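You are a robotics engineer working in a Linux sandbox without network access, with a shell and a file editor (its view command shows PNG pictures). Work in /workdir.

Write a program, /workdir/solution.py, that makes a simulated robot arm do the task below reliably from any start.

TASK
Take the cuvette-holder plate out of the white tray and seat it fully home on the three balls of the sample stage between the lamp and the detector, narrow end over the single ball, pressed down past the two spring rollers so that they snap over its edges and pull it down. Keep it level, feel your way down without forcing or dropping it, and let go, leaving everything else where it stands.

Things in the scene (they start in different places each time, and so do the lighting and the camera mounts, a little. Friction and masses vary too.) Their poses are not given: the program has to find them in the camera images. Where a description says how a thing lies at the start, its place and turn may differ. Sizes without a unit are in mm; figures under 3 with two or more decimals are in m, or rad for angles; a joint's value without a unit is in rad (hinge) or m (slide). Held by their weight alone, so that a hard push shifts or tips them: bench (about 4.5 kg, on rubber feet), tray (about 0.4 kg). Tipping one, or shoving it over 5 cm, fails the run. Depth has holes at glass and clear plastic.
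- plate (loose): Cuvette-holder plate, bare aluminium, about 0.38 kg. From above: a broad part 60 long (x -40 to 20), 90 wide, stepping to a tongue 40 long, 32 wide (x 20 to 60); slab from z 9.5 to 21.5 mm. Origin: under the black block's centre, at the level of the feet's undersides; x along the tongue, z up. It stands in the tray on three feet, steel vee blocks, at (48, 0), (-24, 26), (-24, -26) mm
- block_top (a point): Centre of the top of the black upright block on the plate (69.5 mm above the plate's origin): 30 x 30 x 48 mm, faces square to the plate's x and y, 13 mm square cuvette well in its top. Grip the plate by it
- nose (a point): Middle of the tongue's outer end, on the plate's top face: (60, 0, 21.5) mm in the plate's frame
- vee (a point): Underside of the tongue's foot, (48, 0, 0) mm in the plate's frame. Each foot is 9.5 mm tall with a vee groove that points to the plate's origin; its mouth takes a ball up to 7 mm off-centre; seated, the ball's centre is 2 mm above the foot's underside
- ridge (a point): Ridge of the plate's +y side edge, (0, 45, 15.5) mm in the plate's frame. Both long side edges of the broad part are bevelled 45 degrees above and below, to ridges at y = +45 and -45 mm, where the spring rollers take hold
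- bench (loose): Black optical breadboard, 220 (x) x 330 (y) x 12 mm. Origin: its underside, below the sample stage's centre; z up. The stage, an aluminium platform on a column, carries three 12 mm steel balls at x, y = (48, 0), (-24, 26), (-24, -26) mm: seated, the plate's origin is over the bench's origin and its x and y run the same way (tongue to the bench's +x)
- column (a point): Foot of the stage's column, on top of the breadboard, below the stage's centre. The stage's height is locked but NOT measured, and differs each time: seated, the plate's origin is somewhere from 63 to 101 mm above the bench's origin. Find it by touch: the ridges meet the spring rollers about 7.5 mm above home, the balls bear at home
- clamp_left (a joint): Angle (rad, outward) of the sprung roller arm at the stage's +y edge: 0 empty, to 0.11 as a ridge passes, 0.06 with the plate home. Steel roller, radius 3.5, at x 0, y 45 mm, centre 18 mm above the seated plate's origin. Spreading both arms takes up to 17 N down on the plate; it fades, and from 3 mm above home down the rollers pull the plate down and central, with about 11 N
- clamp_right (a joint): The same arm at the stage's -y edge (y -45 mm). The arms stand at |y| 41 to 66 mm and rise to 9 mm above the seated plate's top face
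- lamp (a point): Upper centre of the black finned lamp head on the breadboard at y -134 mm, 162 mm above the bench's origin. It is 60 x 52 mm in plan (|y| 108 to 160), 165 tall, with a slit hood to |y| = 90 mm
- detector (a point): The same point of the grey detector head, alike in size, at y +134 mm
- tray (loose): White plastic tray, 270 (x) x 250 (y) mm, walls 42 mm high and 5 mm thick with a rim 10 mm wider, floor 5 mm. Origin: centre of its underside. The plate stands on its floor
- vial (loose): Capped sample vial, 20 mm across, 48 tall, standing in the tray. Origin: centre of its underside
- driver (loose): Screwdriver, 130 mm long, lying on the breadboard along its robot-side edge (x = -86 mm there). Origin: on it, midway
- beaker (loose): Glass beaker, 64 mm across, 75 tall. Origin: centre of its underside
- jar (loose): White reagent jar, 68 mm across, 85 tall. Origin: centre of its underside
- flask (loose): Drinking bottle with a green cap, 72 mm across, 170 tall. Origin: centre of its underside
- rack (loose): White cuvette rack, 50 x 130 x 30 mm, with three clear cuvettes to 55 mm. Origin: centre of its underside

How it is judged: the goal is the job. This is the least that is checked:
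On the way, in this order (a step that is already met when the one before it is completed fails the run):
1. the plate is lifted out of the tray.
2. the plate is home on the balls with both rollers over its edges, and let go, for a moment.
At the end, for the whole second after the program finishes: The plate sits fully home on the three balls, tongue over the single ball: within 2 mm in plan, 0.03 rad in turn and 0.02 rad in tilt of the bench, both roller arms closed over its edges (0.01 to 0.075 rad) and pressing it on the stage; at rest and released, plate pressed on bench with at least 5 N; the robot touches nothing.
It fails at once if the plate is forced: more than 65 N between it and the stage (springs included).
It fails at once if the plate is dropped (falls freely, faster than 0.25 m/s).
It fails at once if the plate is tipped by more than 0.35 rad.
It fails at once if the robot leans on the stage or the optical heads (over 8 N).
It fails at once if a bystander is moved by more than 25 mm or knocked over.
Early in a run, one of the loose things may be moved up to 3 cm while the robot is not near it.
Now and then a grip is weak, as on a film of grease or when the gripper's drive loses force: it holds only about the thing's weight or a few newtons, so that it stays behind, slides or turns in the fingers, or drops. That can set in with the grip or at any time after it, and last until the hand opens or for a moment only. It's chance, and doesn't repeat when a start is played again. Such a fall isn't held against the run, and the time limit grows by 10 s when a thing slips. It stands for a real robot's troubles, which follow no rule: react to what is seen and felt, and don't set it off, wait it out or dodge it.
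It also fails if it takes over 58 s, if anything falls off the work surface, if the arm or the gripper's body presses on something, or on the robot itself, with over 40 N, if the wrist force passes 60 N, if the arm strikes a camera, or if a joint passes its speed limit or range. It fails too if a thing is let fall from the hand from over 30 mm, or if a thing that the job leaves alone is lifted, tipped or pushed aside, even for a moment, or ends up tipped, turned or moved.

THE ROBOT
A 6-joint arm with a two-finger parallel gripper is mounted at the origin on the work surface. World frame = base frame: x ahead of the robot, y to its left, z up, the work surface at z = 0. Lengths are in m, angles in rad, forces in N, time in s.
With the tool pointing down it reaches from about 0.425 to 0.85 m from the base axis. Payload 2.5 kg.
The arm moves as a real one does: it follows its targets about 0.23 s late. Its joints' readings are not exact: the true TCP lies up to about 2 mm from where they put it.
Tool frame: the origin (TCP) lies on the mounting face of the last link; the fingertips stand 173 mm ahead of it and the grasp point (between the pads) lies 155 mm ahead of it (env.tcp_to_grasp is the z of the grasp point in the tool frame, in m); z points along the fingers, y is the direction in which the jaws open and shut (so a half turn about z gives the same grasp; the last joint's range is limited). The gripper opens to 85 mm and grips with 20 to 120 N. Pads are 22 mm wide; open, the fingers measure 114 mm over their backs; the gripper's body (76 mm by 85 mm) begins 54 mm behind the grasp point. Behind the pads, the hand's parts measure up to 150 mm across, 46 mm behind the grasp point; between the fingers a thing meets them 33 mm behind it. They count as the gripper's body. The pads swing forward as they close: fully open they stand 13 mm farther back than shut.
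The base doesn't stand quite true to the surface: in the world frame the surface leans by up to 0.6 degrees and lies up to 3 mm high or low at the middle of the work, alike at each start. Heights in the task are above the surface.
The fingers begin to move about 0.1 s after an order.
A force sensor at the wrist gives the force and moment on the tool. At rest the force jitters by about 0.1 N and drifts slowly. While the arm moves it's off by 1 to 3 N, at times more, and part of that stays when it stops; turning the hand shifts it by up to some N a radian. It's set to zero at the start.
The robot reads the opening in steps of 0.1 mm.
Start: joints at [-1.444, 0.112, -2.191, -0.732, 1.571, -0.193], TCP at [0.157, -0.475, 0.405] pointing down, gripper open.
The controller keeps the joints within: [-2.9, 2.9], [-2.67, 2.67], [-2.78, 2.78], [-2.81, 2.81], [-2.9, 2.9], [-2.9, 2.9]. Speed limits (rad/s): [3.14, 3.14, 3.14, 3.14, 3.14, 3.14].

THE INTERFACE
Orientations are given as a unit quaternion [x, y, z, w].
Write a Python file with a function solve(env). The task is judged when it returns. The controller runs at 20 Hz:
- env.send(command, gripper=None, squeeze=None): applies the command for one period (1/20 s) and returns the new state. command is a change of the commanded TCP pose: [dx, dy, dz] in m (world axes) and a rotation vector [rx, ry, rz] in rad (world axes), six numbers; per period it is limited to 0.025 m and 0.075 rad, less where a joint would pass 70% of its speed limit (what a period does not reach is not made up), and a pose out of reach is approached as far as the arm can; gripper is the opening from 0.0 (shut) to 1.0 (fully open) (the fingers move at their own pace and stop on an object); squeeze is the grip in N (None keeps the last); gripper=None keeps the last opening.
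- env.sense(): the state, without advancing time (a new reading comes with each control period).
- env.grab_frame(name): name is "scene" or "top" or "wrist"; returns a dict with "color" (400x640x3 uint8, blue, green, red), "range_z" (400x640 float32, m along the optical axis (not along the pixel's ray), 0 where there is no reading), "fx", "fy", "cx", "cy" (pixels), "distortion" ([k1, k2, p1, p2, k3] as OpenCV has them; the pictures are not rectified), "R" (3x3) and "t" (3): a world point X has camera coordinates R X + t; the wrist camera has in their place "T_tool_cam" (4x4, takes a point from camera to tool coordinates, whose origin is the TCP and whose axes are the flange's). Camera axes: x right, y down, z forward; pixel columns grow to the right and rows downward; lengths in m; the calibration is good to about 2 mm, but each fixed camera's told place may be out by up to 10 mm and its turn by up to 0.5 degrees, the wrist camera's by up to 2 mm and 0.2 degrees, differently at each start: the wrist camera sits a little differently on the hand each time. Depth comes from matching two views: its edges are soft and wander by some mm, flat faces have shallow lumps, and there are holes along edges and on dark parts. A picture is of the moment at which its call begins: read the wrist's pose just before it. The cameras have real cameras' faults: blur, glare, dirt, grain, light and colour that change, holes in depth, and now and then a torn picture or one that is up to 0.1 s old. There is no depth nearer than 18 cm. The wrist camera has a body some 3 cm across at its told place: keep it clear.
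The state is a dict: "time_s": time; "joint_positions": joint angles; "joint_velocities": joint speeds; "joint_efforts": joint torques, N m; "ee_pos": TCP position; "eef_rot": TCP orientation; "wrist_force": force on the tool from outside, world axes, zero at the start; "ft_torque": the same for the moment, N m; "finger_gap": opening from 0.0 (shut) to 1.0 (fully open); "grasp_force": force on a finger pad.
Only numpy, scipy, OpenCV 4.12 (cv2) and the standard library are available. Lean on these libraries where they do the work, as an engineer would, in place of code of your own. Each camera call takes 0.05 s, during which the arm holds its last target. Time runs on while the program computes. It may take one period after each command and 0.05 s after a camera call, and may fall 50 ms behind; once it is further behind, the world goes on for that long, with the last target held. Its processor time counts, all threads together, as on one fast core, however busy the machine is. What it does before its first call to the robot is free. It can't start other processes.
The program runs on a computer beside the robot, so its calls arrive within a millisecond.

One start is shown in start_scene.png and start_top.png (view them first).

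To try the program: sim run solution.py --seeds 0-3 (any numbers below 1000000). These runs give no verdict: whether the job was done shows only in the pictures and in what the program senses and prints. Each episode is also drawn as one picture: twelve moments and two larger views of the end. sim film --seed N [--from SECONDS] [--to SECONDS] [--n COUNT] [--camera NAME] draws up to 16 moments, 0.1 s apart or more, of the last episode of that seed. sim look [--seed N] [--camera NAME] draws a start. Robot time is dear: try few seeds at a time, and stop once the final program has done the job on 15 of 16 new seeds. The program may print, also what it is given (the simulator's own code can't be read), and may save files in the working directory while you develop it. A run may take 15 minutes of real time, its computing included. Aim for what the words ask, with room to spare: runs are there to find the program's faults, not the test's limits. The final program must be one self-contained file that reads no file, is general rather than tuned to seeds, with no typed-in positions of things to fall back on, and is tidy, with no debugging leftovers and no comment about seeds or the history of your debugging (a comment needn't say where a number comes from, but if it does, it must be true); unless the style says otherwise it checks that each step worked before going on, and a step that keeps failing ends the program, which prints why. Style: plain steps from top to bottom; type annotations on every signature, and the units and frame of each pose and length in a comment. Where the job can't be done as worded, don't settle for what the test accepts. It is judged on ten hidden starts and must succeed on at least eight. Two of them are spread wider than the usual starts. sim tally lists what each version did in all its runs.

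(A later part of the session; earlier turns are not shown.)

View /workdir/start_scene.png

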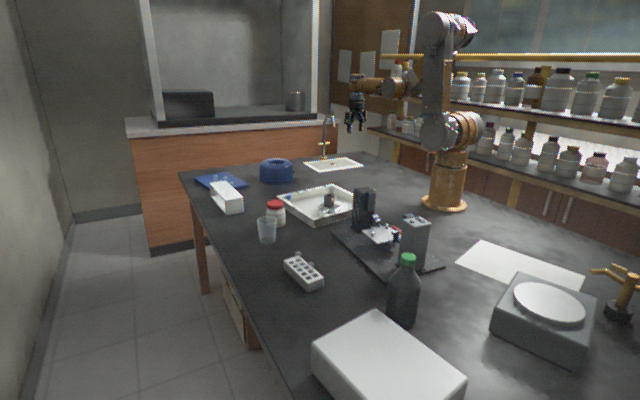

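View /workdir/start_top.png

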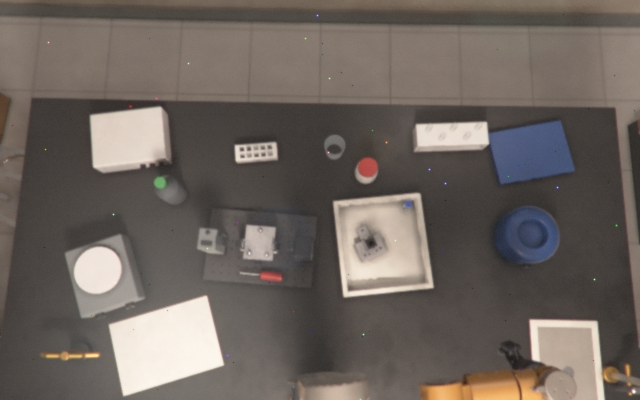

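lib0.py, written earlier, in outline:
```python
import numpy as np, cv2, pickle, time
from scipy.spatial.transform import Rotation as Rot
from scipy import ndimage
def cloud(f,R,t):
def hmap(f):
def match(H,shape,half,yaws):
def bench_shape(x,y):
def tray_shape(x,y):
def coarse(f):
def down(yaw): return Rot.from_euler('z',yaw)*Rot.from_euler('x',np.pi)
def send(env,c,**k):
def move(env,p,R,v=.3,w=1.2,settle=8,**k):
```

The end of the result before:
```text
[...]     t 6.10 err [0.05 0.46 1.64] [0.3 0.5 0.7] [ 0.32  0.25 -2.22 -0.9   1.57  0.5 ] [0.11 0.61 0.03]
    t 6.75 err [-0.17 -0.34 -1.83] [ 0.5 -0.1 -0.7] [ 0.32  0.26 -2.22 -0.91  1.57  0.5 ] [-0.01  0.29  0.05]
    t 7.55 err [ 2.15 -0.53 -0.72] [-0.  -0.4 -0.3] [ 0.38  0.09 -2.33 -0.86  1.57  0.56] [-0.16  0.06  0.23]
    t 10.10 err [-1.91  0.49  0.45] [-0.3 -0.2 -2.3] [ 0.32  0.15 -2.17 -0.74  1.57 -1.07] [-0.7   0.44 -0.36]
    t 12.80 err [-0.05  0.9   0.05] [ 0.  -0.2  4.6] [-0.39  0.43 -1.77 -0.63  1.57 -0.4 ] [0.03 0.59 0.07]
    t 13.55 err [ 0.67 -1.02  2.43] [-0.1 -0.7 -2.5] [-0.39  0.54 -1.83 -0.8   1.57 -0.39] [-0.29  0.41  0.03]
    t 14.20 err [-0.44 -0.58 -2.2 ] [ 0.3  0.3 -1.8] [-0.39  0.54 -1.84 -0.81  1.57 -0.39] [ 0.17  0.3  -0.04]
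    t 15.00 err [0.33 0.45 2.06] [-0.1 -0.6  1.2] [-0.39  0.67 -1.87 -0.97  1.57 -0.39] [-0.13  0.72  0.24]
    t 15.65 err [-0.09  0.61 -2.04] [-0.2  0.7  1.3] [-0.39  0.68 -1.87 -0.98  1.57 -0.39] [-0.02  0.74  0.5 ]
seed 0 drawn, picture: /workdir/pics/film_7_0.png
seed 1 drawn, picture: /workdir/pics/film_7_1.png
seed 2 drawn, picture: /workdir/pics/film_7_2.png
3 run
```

```bash
cd /workdir; cat > v2.py <<'E'
from lib0 import *
import glob
def Tw(f):
    T=np.eye(4);T[:3,:3]=Rot.from_quat(f['s']['eef_rot']).as_matrix();T[:3,3]=f['s']['ee_pos'];return T@f['T_tool_cam']
def hv(f,lo,hi):
    K=np.array([[f['fx'],0,f['cx']],[0,f['fy'],f['cy']],[0,0,1]])
    u,v=np.meshgrid(np.arange(640.),np.arange(400.))
    n=cv2.undistortPoints(np.stack([u,v],-1).reshape(-1,1,2),K,f['distortion']).reshape(400,640,2)
    z=f['range_z']; P=np.dstack([n*z[...,None],z]); T=Tw(f); W=P@T[:3,:3].T+T[:3,3]
    h=cv2.applyColorMap(np.clip((W[...,2]-lo)/(hi-lo)*255,0,255).astype('u1'),cv2.COLORMAP_TURBO); h[z==0]=0
    return h
if __name__=='__main__':
  D=[pickle.load(open(p,'rb')) for p in sorted(glob.glob('d/look*'))]
  cv2.imwrite('m.png',np.vstack([np.hstack([d['stage'][i]['color'],hv(d['stage'][i],.04,.14)]) for d,i in zip(D+D[:1],(1,1,2,3))]))
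  cv2.imwrite('m2.png',np.vstack([np.hstack([d['plate'][i]['color'],hv(d['plate'][i],0,.09)]) for d,i in zip(D+D[:1],(1,1,1,0))]))
  np.set_printoptions(suppress=True,linewidth=200,precision=2)
  L=D[0]['log']; c=np.cumsum([l[0] for l in L],0)
  for k in list(range(0,3))+list(range(25,100)): s=L[k][1]; print(round(s['time_s'],2),(c[k,:3]+[.157,-.475,.405])*1e3,(s['ee_pos']-c[k,:3]-[.157,-.475,.405])*1e3,s['wrist_force'])
E
python3 v2.py
```

View /workdir/m.png

View /workdir/m2.png

```text
0.17 [ 157.12 -474.73  405.01] [-0.6   1.66 -6.92] [ 0.09 -0.04  0.42]
0.22 [ 157.47 -473.94  405.03] [-0.95  0.85 -6.92] [-0.17 -0.04  0.33]
0.27 [ 158.05 -472.61  405.07] [-1.54 -0.43 -7.11] [-0.14 -0.18 -0.07]
1.42 [ 229.59 -310.33  410.15] [-20.16 -46.83  -0.06] [-0.93 -0.01 -0.69]
1.47 [ 234.75 -298.62  410.52] [-20.73 -48.27  -0.03] [-0.57 -0.08 -0.18]
1.52 [ 240.03 -286.64  410.89] [-21.26 -49.64  -0.  ] [-0.44  0.47 -0.04]
1.57 [ 245.42 -274.41  411.27] [-21.77 -50.93   0.02] [-1.2  -0.03 -0.14]
1.62 [ 250.91 -261.96  411.66] [-22.23 -52.14   0.04] [-0.76  0.18  0.44]
1.67 [ 256.49 -249.29  412.06] [-22.67 -53.28   0.04] [-0.42 -0.28 -0.04]
1.72 [ 262.16 -236.43  412.46] [-23.07 -54.34   0.04] [-0.2   0.9  -0.29]
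1.77 [ 267.9  -223.41  412.87] [-23.44 -55.33   0.03] [-0.91  0.78 -0.71]
1.82 [ 273.71 -210.23  413.28] [-23.77 -56.24   0.01] [-0.79  0.1  -0.68]
1.87 [ 279.58 -196.91  413.7 ] [-24.07 -57.07  -0.02] [-0.53  0.02 -0.2 ]
1.92 [ 285.5  -183.49  414.12] [-24.34 -57.82  -0.06] [-0.12 -0.07  0.23]
1.97 [ 291.45 -169.97  414.54] [-24.58 -58.49  -0.1 ] [-0.19 -0.51 -0.24]
2.02 [ 297.44 -156.38  414.97] [-24.78 -59.09  -0.16] [-0.99 -0.06  0.1 ]
2.07 [ 303.46 -142.74  415.39] [-24.96 -59.6   -0.21] [-0.89 -0.64 -0.59]
2.12 [ 309.48 -129.07  415.82] [-25.1  -60.03  -0.26] [-1.62 -0.26  0.55]
2.17 [ 315.51 -115.39  416.25] [-25.22 -60.38  -0.31] [-1.49  0.01 -0.41]
2.22 [ 321.54 -101.72  416.68] [-25.31 -60.65  -0.36] [-1.98 -0.75 -0.1 ]
2.27 [327.55 -88.08 417.1 ] [-25.37 -60.84  -0.39] [-1.38  0.25  0.48]
2.32 [333.54 -74.49 417.53] [-25.42 -60.92  -0.46] [-1.31  0.56  1.09]
2.37 [339.5  -60.97 417.95] [-25.69 -60.75  -1.01] [-1.58 -0.15 -0.78]
2.42 [345.42 -47.55 418.37] [-25.98 -60.41  -1.3 ] [-1.    0.3  -0.12]
2.47 [351.28 -34.24 418.79] [-26.08 -60.26  -1.48] [-1.23  0.1  -0.05]
2.52 [357.09 -21.06 419.2 ] [-26.08 -59.99  -1.54] [-1.75 -0.24 -0.37]
2.57 [362.84  -8.03 419.61] [-25.96 -59.72  -1.33] [-1.07 -0.36  0.39]
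2.62 [368.5    4.83 420.01] [-25.82 -59.33  -1.23] [-1.38 -0.11 -0.19]
2.67 [374.09  17.49 420.4 ] [-25.66 -58.84  -1.18] [-1.41  0.08 -0.32]
2.72 [379.58  29.95 420.79] [-25.45 -58.25  -1.11] [-1.24  1.13 -0.95]
2.77 [384.97  42.17 421.18] [-25.2  -57.56  -1.02] [-0.75  1.04 -0.94]
2.82 [390.25  54.15 421.55] [-24.91 -56.77  -0.94] [-1.2   0.07  0.05]
2.87 [395.41  65.87 421.92] [-24.57 -55.89  -0.86] [-1.48 -0.79  0.15]
2.92 [400.45  77.3  422.27] [-24.19 -54.9   -0.78] [-0.83  0.11 -0.31]
2.97 [405.35  88.43 422.62] [-23.77 -53.82  -0.72] [-1.24  0.26  0.37]
3.02 [410.12  99.24 422.96] [-23.31 -52.64  -0.66] [-1.97 -1.55  0.7 ]
3.07 [414.74 109.72 423.29] [-22.81 -51.36  -0.61] [-1.58  0.05  0.11]
3.12 [419.21 119.85 423.61] [-22.27 -49.99  -0.57] [-1.27 -0.24 -0.45]
3.17 [423.51 129.62 423.91] [-21.7  -48.54  -0.54] [-1.91 -0.15 -0.69]
3.22 [427.65 139.01 424.2 ] [-21.09 -47.    -0.53] [-1.82 -0.86  0.57]
3.27 [431.62 148.01 424.49] [-20.45 -45.38  -0.52] [-1.51 -0.33  0.53]
3.32 [435.4  156.59 424.75] [-19.78 -43.68  -0.52] [-1.26 -1.22 -0.02]
3.37 [439.   164.76 425.01] [-19.08 -41.91  -0.52] [-1.84 -1.19 -0.15]
3.42 [442.41 172.5  425.25] [-18.35 -40.07  -0.54] [-2.3  -0.54  0.14]
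3.47 [445.63 179.8  425.48] [-17.6  -38.17  -0.55] [-2.11  0.01 -0.07]
3.52 [448.64 186.64 425.69] [-16.82 -36.21  -0.57] [-1.56 -0.04 -0.63]
3.57 [451.45 193.01 425.89] [-16.01 -34.19  -0.59] [-1.83 -1.13 -0.06]
3.62 [454.06 198.92 426.08] [-15.18 -32.12  -0.59] [-2.09 -0.71 -0.86]
3.67 [456.45 204.34 426.25] [-14.3  -30.    -0.48] [-2.17 -0.33 -0.19]
3.72 [458.62 209.26 426.4 ] [-13.37 -27.83  -0.29] [-2.05 -0.53 -0.46]
3.77 [460.57 213.69 426.54] [-12.42 -25.61  -0.04] [-1.7  -0.85  0.25]
3.82 [462.3  217.62 426.66] [-11.43 -23.37   0.09] [-0.99 -0.44  0.12]
3.87 [463.8  221.03 426.77] [-10.31 -21.13  -0.05] [-1.71 -0.24 -0.43]
3.92 [465.08 223.92 426.86] [ -9.15 -18.87  -0.23] [-1.8  -0.1  -0.73]
3.97 [466.13 226.3  426.94] [ -7.98 -16.58  -0.34] [-1.99 -0.4  -0.5 ]
4.02 [466.94 228.15 426.99] [ -6.84 -14.27  -0.42] [-2.22  0.34  0.06]
4.07 [467.53 229.48 427.03] [ -5.73 -11.94  -0.49] [-1.91 -0.39  0.56]
4.12 [467.88 230.27 427.06] [-4.64 -9.6  -0.53] [-1.46 -1.   -0.08]
4.17 [467.99 230.54 427.07] [-3.58 -7.25 -0.52] [-2.14 -0.63 -0.21]
4.22 [467.99 230.54 427.07] [-2.64 -5.16 -0.5 ] [-1.39 -0.51  0.21]
4.27 [467.99 230.54 427.07] [-1.94 -3.58 -0.48] [-1.61 -0.78 -0.12]
4.32 [467.99 230.54 427.07] [-1.44 -2.44 -0.45] [-1.91 -0.31 -0.45]
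4.37 [467.99 230.54 427.07] [-1.09 -1.65 -0.41] [-2.28 -0.58 -0.66]
4.42 [467.99 230.54 427.07] [-0.85 -1.11 -0.38] [-2.19 -0.38 -0.42]
4.47 [467.99 230.54 427.07] [-0.68 -0.74 -0.33] [-2.05 -0.59 -0.52]
4.52 [467.99 230.54 427.07] [-0.56 -0.48 -0.3 ] [-2.09 -0.74 -0.27]
4.57 [467.99 230.54 427.07] [-0.48 -0.3  -0.28] [-1.9  -0.78 -0.12]
4.62 [467.99 230.75 426.42] [-0.42 -0.39  0.37] [-2.24 -0.93 -0.21]
4.67 [467.99 231.32 424.72] [-0.37 -0.85  2.06] [-2.16 -0.99 -0.3 ]
4.72 [467.98 232.02 422.63] [-0.32 -1.41  4.01] [-2.12 -0.72  0.18]
4.77 [467.98 232.58 420.93] [-0.27 -1.78  5.21] [-2.25 -1.09 -0.01]
4.82 [467.98 232.8  420.28] [-0.23 -1.64  4.91] [-1.97 -0.78 -0.15]
4.87 [467.98 232.8  420.28] [-0.19 -1.19  3.73] [-2.08 -0.93 -0.02]
4.92 [467.98 232.8  420.28] [-0.13 -0.8   2.64] [-1.68 -0.38 -0.06]
4.97 [467.98 232.8  420.28] [-0.09 -0.48  1.82] [-2.01 -0.54 -0.14]
5.02 [467.98 232.8  420.28] [-0.06 -0.25  1.29] [-2.14 -0.71 -0.23]
5.07 [467.98 232.8  420.28] [-0.04 -0.09  0.93] [-1.95 -0.83 -0.22]
5.12 [467.98 232.8  420.28] [-0.04  0.03  0.71] [-2.21 -0.72 -0.02]
```

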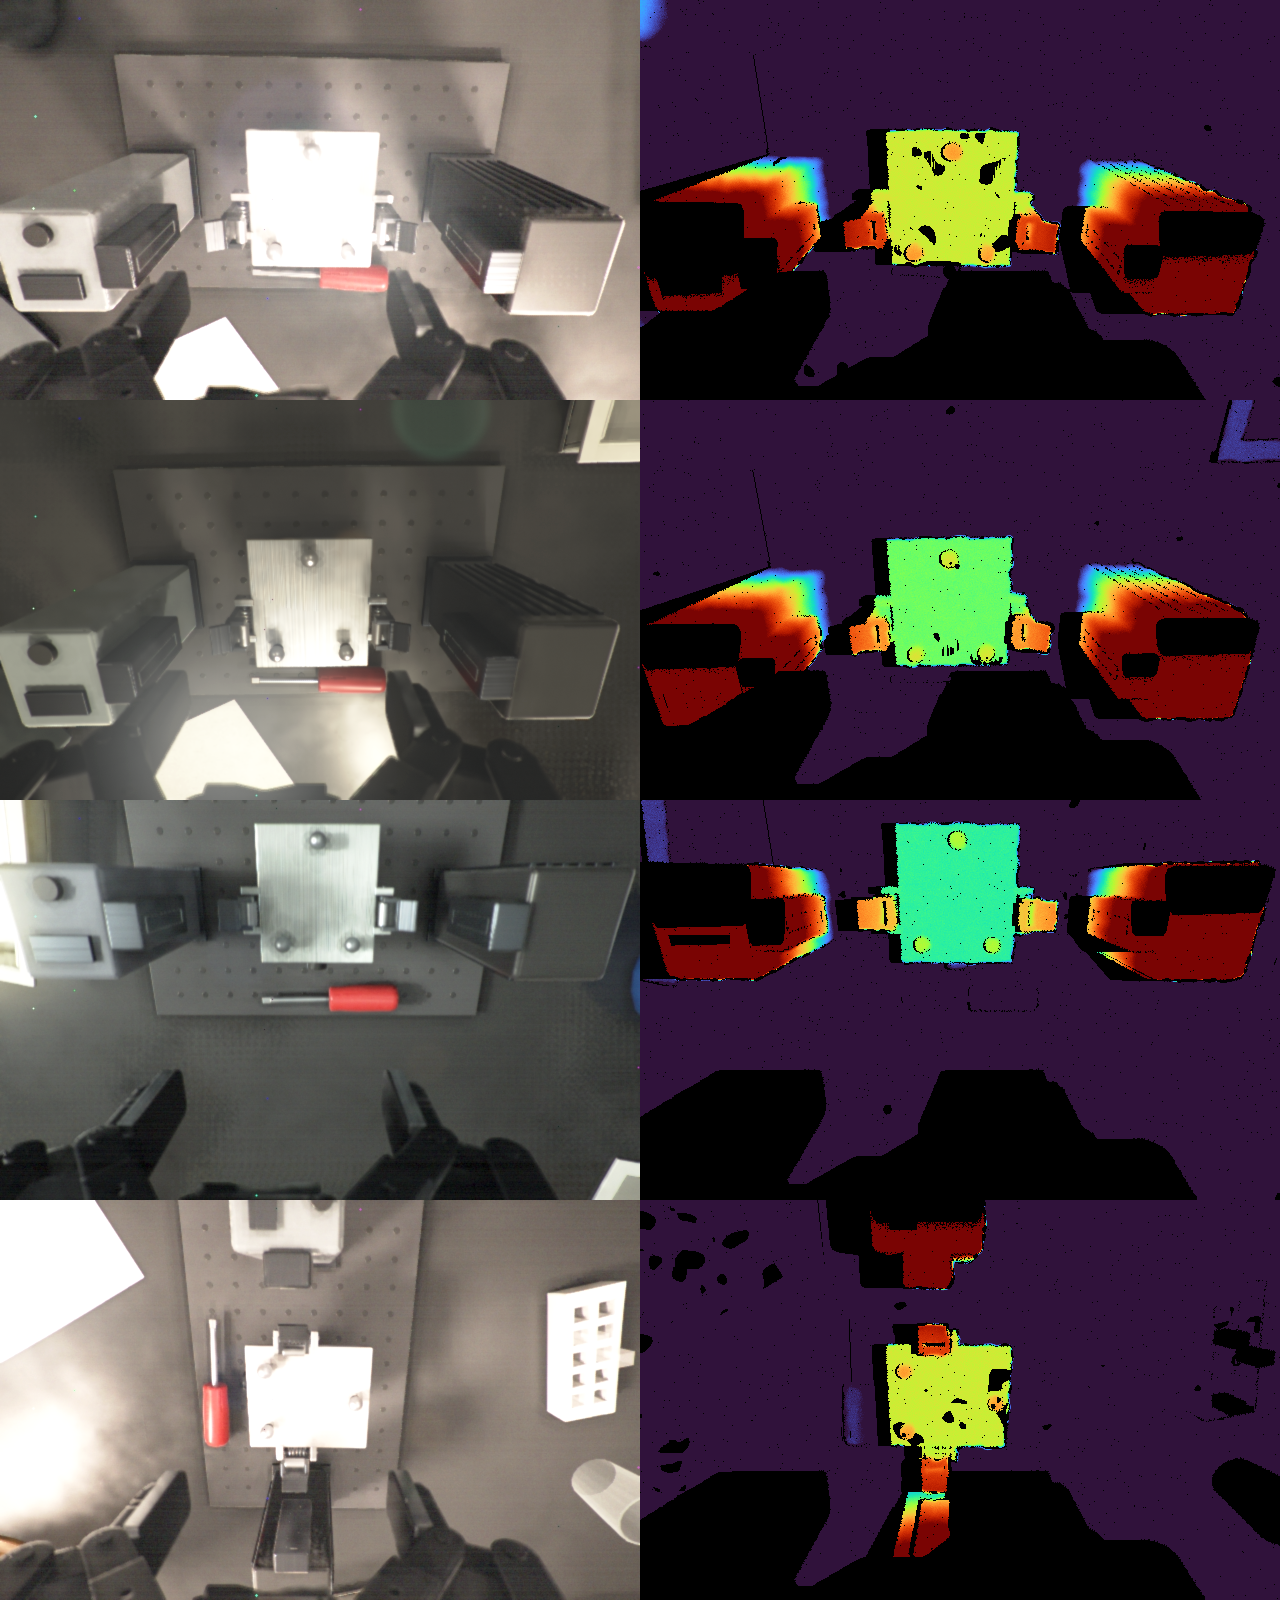

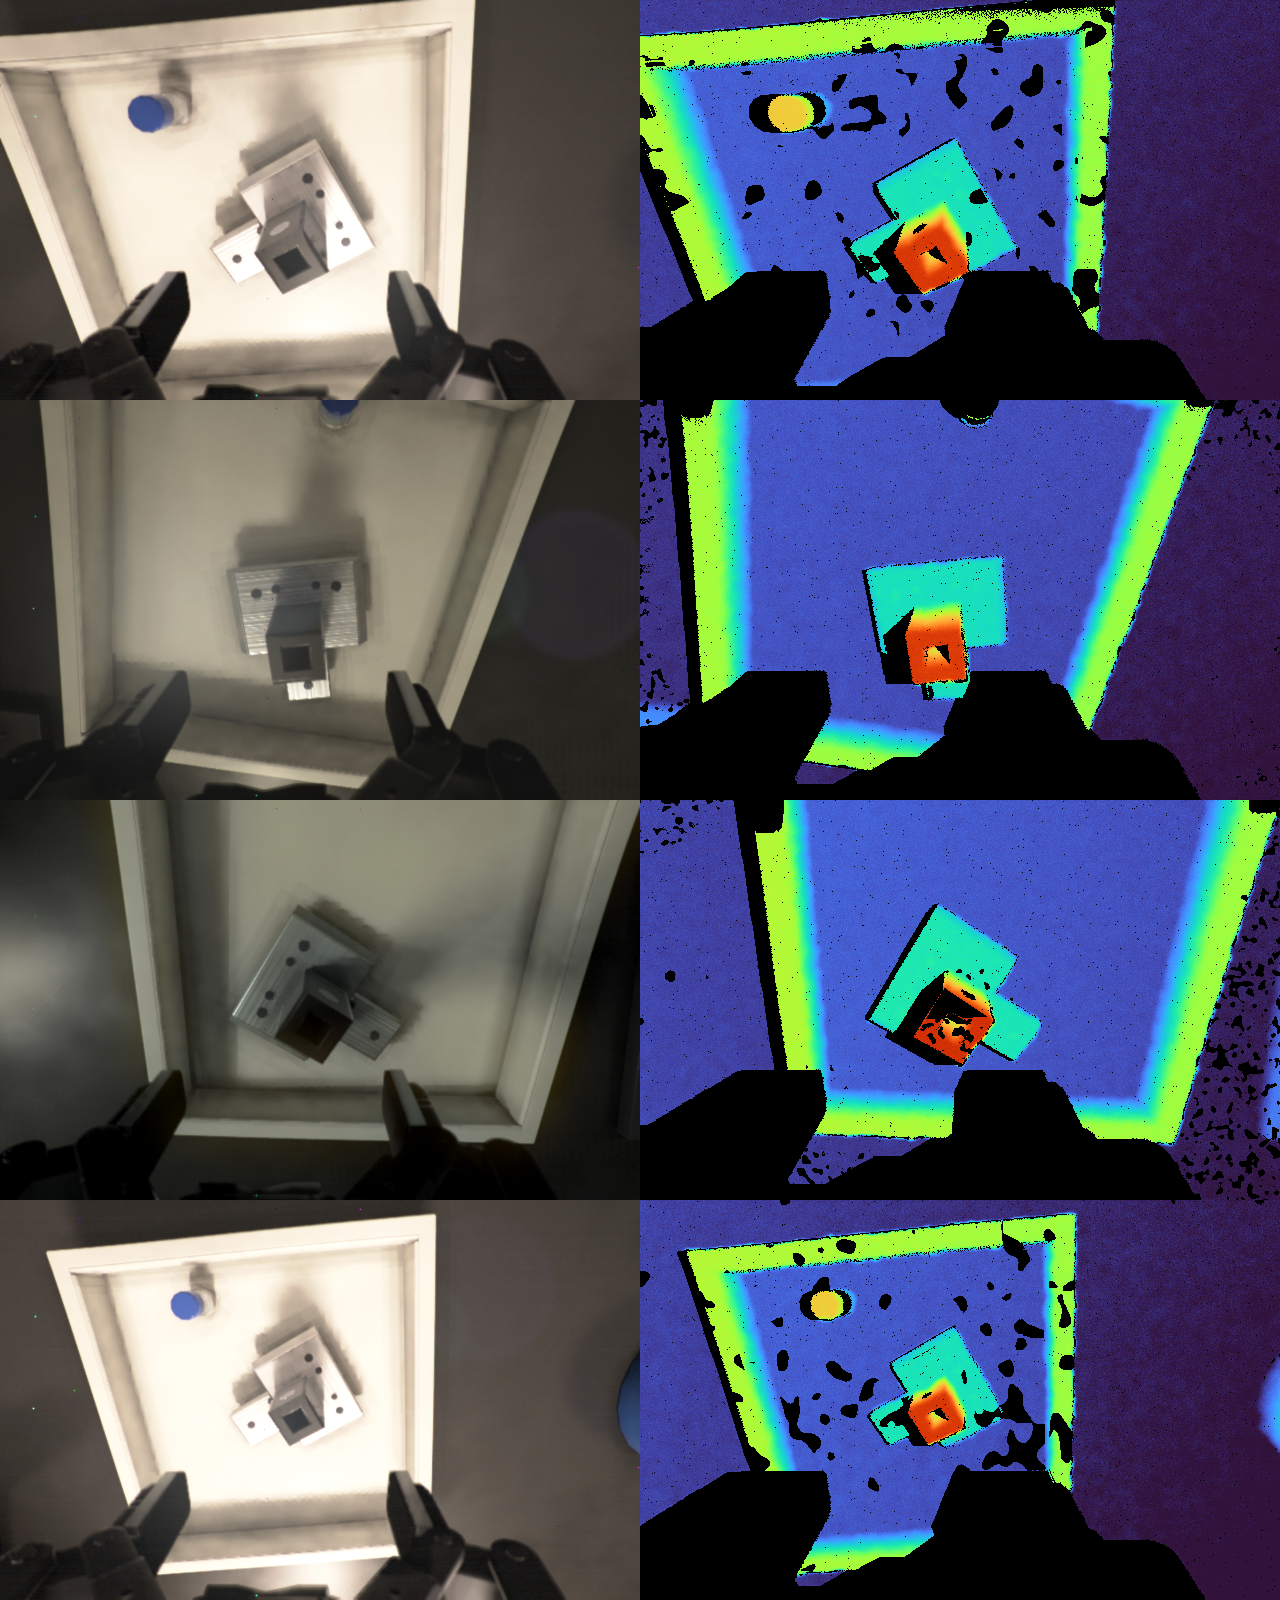

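```bash
cd /workdir; cat > m1.py <<'E'
from v2 import *
np.set_printoptions(suppress=True,linewidth=200,precision=2)
from scipy.optimize import least_squares
D=[pickle.load(open(p,'rb')) for p in sorted(glob.glob('d/look*'))]
B=np.array([[48,0],[-24,26],[-24,-26.]])
ims=[]
for d in D:
  row=[]
  for f in d['stage']:
    T=Tw(f); P=cloud(f,T[:3,:3].T,-T[:3,:3].T@T[:3,3]); b=d['b']
    Q=(P-[b[1],b[2],0])@Rot.from_euler('z',b[3]).as_matrix()*1e3
    k=(abs(Q[:,0]-5)<30)&(abs(Q[:,1])<25); A=np.c_[Q[:,:2],np.ones(len(Q))]
    k2=k&(abs(Q[:,2]-np.median(Q[k,2]))<2); c=np.linalg.lstsq(A[k2],Q[k2,2],rcond=None)[0]; Q[:,2]-=A@c
    sd=Q[k2,2].std()
    cs=[]
    for bb in B:
        m=(np.linalg.norm(Q[:,:2]-bb,axis=1)<14)&(Q[:,2]>3)&(Q[:,2]<14); q=Q[m]
        cs.append(least_squares(lambda x:np.linalg.norm(q-x,axis=1)-6,np.r_[np.median(q[:,:2],0),3],loss='cauchy',f_scale=.7).x)
    cs=np.array(cs); o=cs[:,:2].mean(0); e=cs[:,:2]-o; a=np.arctan2((B[:,0]*e[:,1]-B[:,1]*e[:,0]).sum(),(B*e).sum())
    Q=(Q-[*o,0])@Rot.from_euler('z',a).as_matrix()
    t=Q[(abs(Q[:,2])<1.5)&(abs(Q[:,0])<80)&(abs(Q[:,1])<60)]
    tx=t[abs(t[:,1])<30,0]; ty=t[t[:,0]>25,1]
    print('plane',c*[1e3,1e3,1],'sd %.2f'%sd,'o',o,'yaw %.3f'%a,'ballz',cs[:,2],'scale %.3f'%np.sqrt((e**2).sum()/(B**2).sum()),np.percentile(tx,[.3,99.7]),np.percentile(ty,[.3,99.7]))
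    im=np.zeros((400,400,3),'u1'); m=(abs(Q[:,0])<79)&(abs(Q[:,1])<79)&(Q[:,2]>-20)
    col=cv2.applyColorMap(np.clip((Q[m,2]+20)*4,0,255).astype('u1')[None],cv2.COLORMAP_TURBO)[0]
    im[(200-Q[m,0]*2.5).astype(int),(200-Q[m,1]*2.5).astype(int)]=col; row.append(cv2.dilate(im,np.ones((2,2))))
  ims.append(np.hstack(row)); print(d['p'])
cv2.imwrite('m.png',np.vstack(ims))
E
python3 m1.py
```

View /workdir/m.png

```text
plane [-1.76 12.49 96.61] sd 0.71 o [-7.84 -7.62] yaw -0.018 ballz [8.02 7.92 8.05] scale 0.996 [-37.66  58.42] [-41.29  43.44]
plane [-1.32  9.1  96.55] sd 0.65 o [-7.93 -8.02] yaw -0.022 ballz [8.28 8.36 7.97] scale 1.004 [-36.42  58.97] [-41.14  43.8 ]
plane [ 0.06 10.52 96.4 ] sd 0.70 o [-7.64 -8.14] yaw -0.007 ballz [7.97 8.23 8.02] scale 1.004 [-38.16  57.96] [-42.49  43.2 ]
plane [-1.92  0.56 96.58] sd 0.69 o [-7.46 -9.25] yaw -0.005 ballz [8.02 7.99 7.97] scale 0.993 [-39.6   57.34] [-41.83  43.  ]
(0.046277184039354324, 0.5275000000000001, -0.2425)
plane [ 4.91  9.92 83.76] sd 0.73 o [-12.7   -5.26] yaw -0.062 ballz [8.06 8.78 8.27] scale 0.993 [-40.13  57.76] [-40.86  44.99]
plane [-2.59 11.43 83.89] sd 0.68 o [-12.58  -5.73] yaw -0.053 ballz [8.29 9.01 8.41] scale 0.982 [-40.27  57.6 ] [-41.49  44.85]
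plane [ 1.12  9.36 83.7 ] sd 0.71 o [-12.59  -5.94] yaw -0.064 ballz [7.58 8.79 8.48] scale 0.996 [-40.71  56.84] [-41.17  45.3 ]
plane [ 2.19  9.51 83.78] sd 0.71 o [-11.5   -6.63] yaw -0.060 ballz [7.72 8.15 8.09] scale 1.002 [-42.97  55.46] [-41.41  43.49]
(0.049849651753902435, 0.6075, -0.14749999999999996)
plane [ 4.58  4.26 76.9 ] sd 0.73 o [  3.69 -11.05] yaw -0.010 ballz [7.87 7.8  7.91] scale 1.016 [-37.12  58.19] [-42.17  43.35]
plane [ 2.96 11.32 77.43] sd 0.68 o [  3.14 -11.43] yaw -0.010 ballz [8.17 8.1  8.02] scale 1.008 [-37.75  59.52] [-42.94  43.38]
plane [ 3.02  8.28 77.32] sd 0.71 o [  3.8  -11.45] yaw -0.020 ballz [8.4  7.93 8.31] scale 1.026 [-38.53  59.08] [-42.06  43.81]
plane [ 4.3   9.58 77.16] sd 0.72 o [  1.85 -15.52] yaw -0.006 ballz [8.48 8.25 8.23] scale 1.014 [-39.21  58.22] [-41.4   42.57]
(0.048147059977054596, 0.48250000000000004, 0.20750000000000002)
```

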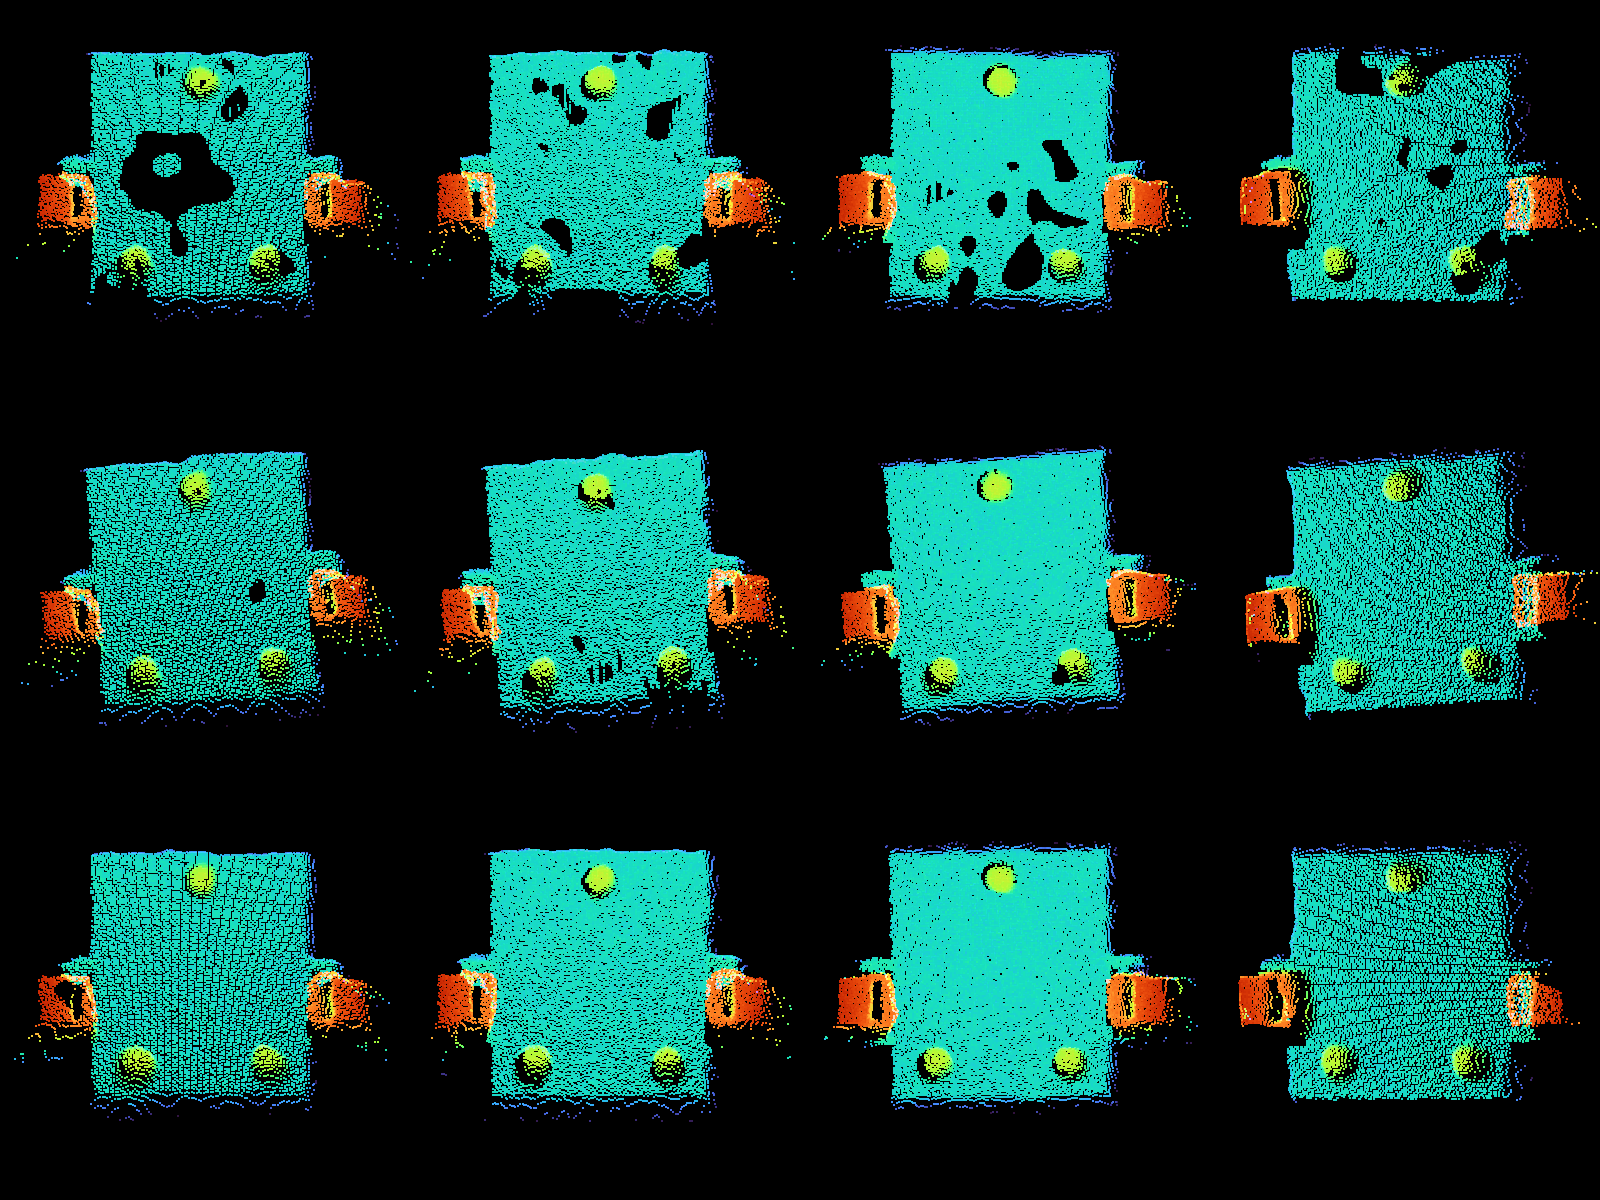

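```bash
cd /workdir; cat > vision.py <<'E'
from __future__ import annotations

from dataclasses import dataclass
from typing import Any, Callable

import cv2
import numpy as np
from scipy import ndimage, optimize, signal
from scipy.spatial.transform import Rotation

Array = np.ndarray

BALLS = np.array([[0.048, 0.0, 0.002], [-0.024, 0.026, 0.002], [-0.024, -0.026, 0.002]])
BALL_RADIUS = 0.006
PLATFORM_TOP = -0.006
SLAB_BOTTOM, RIDGE, SLAB_TOP, BLOCK_TOP = 0.0095, 0.0155, 0.0215, 0.0695


class StepFailed(Exception):
    """A step could not be completed; the message says why."""


def pose(position: Any = (0.0, 0.0, 0.0), turn: Any = (0.0, 0.0, 0.0)) -> Array:
    """4x4 pose from a position (m) and a rotation vector (rad)."""
    result = np.eye(4)
    result[:3, :3] = Rotation.from_rotvec(turn).as_matrix()
    result[:3, 3] = position
    return result


def turn_of(frame: Array) -> Array:
    return Rotation.from_matrix(frame[:3, :3]).as_rotvec()


def yaw_of(frame: Array) -> float:
    return float(np.arctan2(frame[1, 0], frame[0, 0]))


def to_local(frame: Array, points: Array) -> Array:
    return (points - frame[:3, 3]) @ frame[:3, :3]


def to_parent(frame: Array, points: Any) -> Array:
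    return np.asarray(points) @ frame[:3, :3].T + frame[:3, 3]


def intrinsics(picture: dict[str, Any]) -> Array:
    return np.array([[picture["fx"], 0, picture["cx"]], [0, picture["fy"], picture["cy"]], [0, 0, 1.0]])


def point_cloud(picture: dict[str, Any], camera: Array) -> Array:
    rows, cols = np.nonzero(picture["range_z"] > 0)
    if len(rows) == 0:
        return np.zeros((0, 3))
    pixels = np.c_[cols, rows].astype(np.float32)[:, None]
    rays = cv2.undistortPoints(pixels, intrinsics(picture), picture["distortion"])[:, 0]
    return to_parent(camera, np.c_[rays, np.ones(len(rays))] * picture["range_z"][rows, cols, None])


def height_map(points: Array, centre: Array, half: int, cell: float) -> Array:
    index = np.rint((points[:, :2] - centre[:2]) / cell).astype(int) + half
    inside = np.all((index >= 0) & (index <= 2 * half), axis=1)
    heights = np.full((2 * half + 1, 2 * half + 1), np.nan, np.float32)
    np.fmax.at(heights, (index[inside, 0], index[inside, 1]), points[inside, 2])
    return heights


def best_match(image: Array, template: Callable[[Array, Array], Array], reach: float, cell: float, yaws: Array) -> tuple[float, Array, float]:
    half = int(reach / cell)
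    x, y = np.mgrid[-half:half + 1, -half:half + 1] * cell
    upright = template(x, y).astype(np.float32)
    upright /= np.maximum(upright, 0).sum()
    padded = cv2.copyMakeBorder(image.astype(np.float32), half, half, half, half, cv2.BORDER_CONSTANT, value=0)
    best = (-np.inf, np.zeros(2), 0.0)
    for yaw in yaws:
        turned = cv2.warpAffine(upright, cv2.getRotationMatrix2D((half, half), np.degrees(yaw), 1.0), x.shape)
        _, score, _, (col, row) = cv2.minMaxLoc(cv2.matchTemplate(padded, turned, cv2.TM_CCORR))
        if score > best[0]:
            best = (score, (np.array([row, col]) - len(image) // 2) * cell, float(yaw))
    return best


def rectangle(x: Array, y: Array, x_min: float, x_max: float, half_y: float) -> Array:
    return np.maximum(np.maximum(x_min - x, x - x_max), np.abs(y) - half_y)


def slab_outline(x: Array, y: Array, half_y: Any = 0.039) -> Array:
    return np.minimum(rectangle(x, y, -0.040, 0.020, half_y), rectangle(x, y, 0.0, 0.060, 0.016))


def block_outline(x: Array, y: Array) -> Array:
    return rectangle(x, y, -0.015, 0.015, 0.015)


def platform_outline(x: Array, y: Array) -> Array:
    return rectangle(x, y, -0.038, 0.058, 0.042)


def plate_distance(points: Array) -> Array:
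    x, y, z = points.T
    sides = slab_outline(x, y, 0.045 - np.abs(z - RIDGE))
    slab = np.maximum(sides, np.abs(z - RIDGE) - (SLAB_TOP - RIDGE))
    block = np.maximum(block_outline(x, y), np.maximum(z - BLOCK_TOP, RIDGE - z))
    return np.minimum(slab, block)


def ball_distance(points: Array) -> Array:
    return np.min([np.linalg.norm(points - ball, axis=1) for ball in BALLS], axis=0) - BALL_RADIUS


def stage_distance(points: Array) -> Array:
    x, y, z = points.T
    platform = np.maximum(platform_outline(x, y), np.abs(z - PLATFORM_TOP + 0.003) - 0.003)
    return np.minimum(platform, ball_distance(points))


def plate_template(x: Array, y: Array) -> Array:
    slab, block = slab_outline(x, y, 0.042), block_outline(x, y)
    on, raised, around = (slab < 0) & (block > 0), block < 0, (slab > 0.002) & (slab < 0.014)
    return np.dstack([0.5 * around - (slab < 0), 1.0 * on - around - raised, 2.0 * raised - on])


def stage_template(x: Array, y: Array) -> Array:
    platform = platform_outline(x, y)
    arms = rectangle(x, np.abs(y) - 0.053, -0.012, 0.012, 0.012)
    balls = ball_distance(np.c_[x.ravel(), y.ravel(), np.full(x.size, 0.002)]).reshape(x.shape) < 0
    on, around = (platform < 0) & ~balls, (platform > 0.002) & (platform < 0.014) & (arms > 0.004)
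    return np.dstack([0.5 * around - on, 1.0 * on - around - balls, 3.0 * balls + (arms < 0) - on])


@dataclass(frozen=True)
class Model:
    name: str
    distance: Callable[[Array], Array]
    template: Callable[[Array, Array], Array]
    faces: tuple[tuple[float, Callable[[Array, Array], Array]], ...]
    hidden: Callable[[Array], Array]


def near_clamps(points: Array) -> Array:
    return (np.abs(points[:, 0] - 0.003) < 0.019) & (np.abs(points[:, 1]) > 0.036)


def in_well(points: Array) -> Array:
    return np.max(np.abs(points[:, :2]), axis=1) < 0.009


PLATE = Model("plate", plate_distance, plate_template, ((SLAB_TOP, slab_outline), (BLOCK_TOP, block_outline)), in_well)
STAGE = Model("stage", stage_distance, stage_template, ((PLATFORM_TOP, platform_outline),), near_clamps)


def ray_hits(points: Array, eye: Array, level: float) -> Array:
    return (eye + (points - eye) * ((level - eye[2]) / (points[:, 2:] - eye[2])))[:, :2].T


def thin(points: Array, count: int) -> Array:
    return points[::len(points) // count + 1]


def refine(model: Model, points: Array, eye: Array, start: Array, gate: float) -> Array:
    local, eye = to_local(start, points), to_local(start, eye)
    local = local[~model.hidden(local)]
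    level, outline = model.faces[0]
    near = local[np.abs(model.distance(local)) < gate]
    flat = (outline(*near[:, :2].T) < -gate) & (np.abs(near[:, 2] - level) < 0.002)
    surface = np.vstack([thin(near[flat], 1000), thin(near[~flat], 3000)])
    share = 1 / (np.count_nonzero(~flat) // 3000 + 1)
    past = []
    for level, outline in model.faces:
        lower = local[local[:, 2] < level - max(gate, 0.004)]
        margin = outline(*ray_hits(lower, eye, level))
        past.append(lower[(margin > -gate) & (margin < gate)][::round(1 / share)])
    if len(surface) < 200:
        return start

    def residuals(change: Array) -> Array:
        moved = pose(change[:3], change[3:])
        parts = [model.distance(to_local(moved, surface))]
        for (face_level, face_outline), through in zip(model.faces, past):
            hits = ray_hits(to_local(moved, through), to_local(moved, eye), face_level)
            parts.append(np.minimum(face_outline(*hits), 0.0))
        return np.concatenate(parts)

    change = optimize.least_squares(residuals, np.zeros(6), loss="soft_l1", f_scale=0.0007, x_scale=[1, 1, 1, 25, 25, 25], ftol=1e-3, gtol=None, max_nfev=10).x
    return start @ pose(change[:3], change[3:])


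def locate(model: Model, points: Array, eye: Array, guess: Array, radius: float) -> tuple[Array, float]:
    cell, band = 0.003, 0.006
    points = points[np.max(np.abs(points[:, :2] - guess[:2]), axis=1) < radius + 0.065]
    heights = height_map(points, guess, int((radius + 0.065) / cell), cell)
    counts, edges = np.histogram(heights[np.isfinite(heights)], np.arange(0.008, 0.16, 0.002))
    area = np.convolve(counts, np.ones(3), "same") * cell ** 2
    best = (-np.inf, np.eye(4))
    for peak in signal.find_peaks(area, height=0.0008, distance=4)[0]:
        level = edges[peak] + 0.001
        classes = np.dstack([heights < level - band, np.abs(heights - level) <= band, heights > level + band])
        score, offset, yaw = best_match(classes, model.template, 0.078, cell, np.arange(0, 2 * np.pi, np.pi / 18))
        if score > best[0]:
            best = (score, pose([*(guess[:2] + offset), level - model.faces[0][0]], [0, 0, yaw]))
    score, found = best
    points = points[np.max(np.abs(points[:, :2] - found[:2, 3]), axis=1) < 0.12]
    for gate in (0.007, 0.004, 0.0025):
        found = refine(model, points, eye, found, gate)
    return found, score
E
cat > t2.py <<'E'
from vision import *
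from v2 import Tw
import pickle,glob,time
np.set_printoptions(suppress=True,linewidth=200,precision=1)
D=[pickle.load(open(p,'rb')) for p in sorted(glob.glob('d/look*'))]
for d in D:
  for m,key,g in((STAGE,'stage',d['b']),(PLATE,'plate',d['p'])):
    for f in d[key]:
        t=time.time();T=Tw(f);P=point_cloud(f,T); t1=time.time(); F,s=locate(m,P,T[:3,3],np.array(g[1:3]),.06)
        print(key,F[:3,3]*1e3,'n',F[:2,2]*1e3,'yaw %.3f score %.2f  %.2f %.2f'%(yaw_of(F),s,t1-t,time.time()-t1))
E
OMP_NUM_THREADS=1 python3 t2.py
```

```text
stage [458.6 226.4 102.6] n [ -1. -15.] yaw -0.199 score 0.73  0.06 0.54
stage [458.8 226.1 102.5] n [ -2.8 -15.8] yaw -0.199 score 0.80  0.03 0.37
stage [458.3 226.1 102.4] n [ -4.4 -13. ] yaw -0.199 score 0.79  0.03 0.53
stage [458.3 225.4 102.6] n [ 3.  -8.2] yaw -0.195 score 0.76  0.02 0.53
plate [ 517.2 -239.     8.2] n [  0.  -10.2] yaw 2.085 score 0.64  0.04 0.43
plate [ 517.  -238.9    8. ] n [ -2.2 -12.4] yaw 2.085 score 0.62  0.02 0.45
stage [431.7 243.5  89.8] n [ -1.3 -10.7] yaw -0.166 score 0.83  0.02 0.44
stage [431.9 243.3  89.9] n [ -2.8 -10.1] yaw -0.169 score 0.82  0.02 0.46
stage [431.4 243.   89.8] n [ -2.2 -10.3] yaw -0.172 score 0.82  0.03 0.51
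stage [431.8 241.7  89.8] n [ -4.  -11.8] yaw -0.168 score 0.83  0.04 0.45
plate [ 599.8 -147.2    7.5] n [-3.9 -5.3] yaw -3.044 score 0.68  0.03 0.47
plate [ 599.6 -147.     7.5] n [-4.  -6.2] yaw -3.044 score 0.59  0.03 0.50
stage [ 503.4 -203.2   83. ] n [ -3.4 -12.1] yaw 0.176 score 0.82  0.04 0.49
stage [ 503.4 -203.2   83.5] n [-2.7 -8.5] yaw 0.172 score 0.81  0.03 0.45
stage [ 503.6 -203.4   83.4] n [-2.9 -8.8] yaw 0.172 score 0.84  0.03 0.51
stage [ 502.1 -207.    83.2] n [-4.1 -7.9] yaw 0.169 score 0.78  0.03 0.47
plate [492.5 198.1   8.7] n [ -1.2 -15.1] yaw -2.153 score 0.74  0.03 0.49
plate [492.5 197.5   9.3] n [  1.1 -13.7] yaw -2.147 score 0.60  0.03 0.45
```

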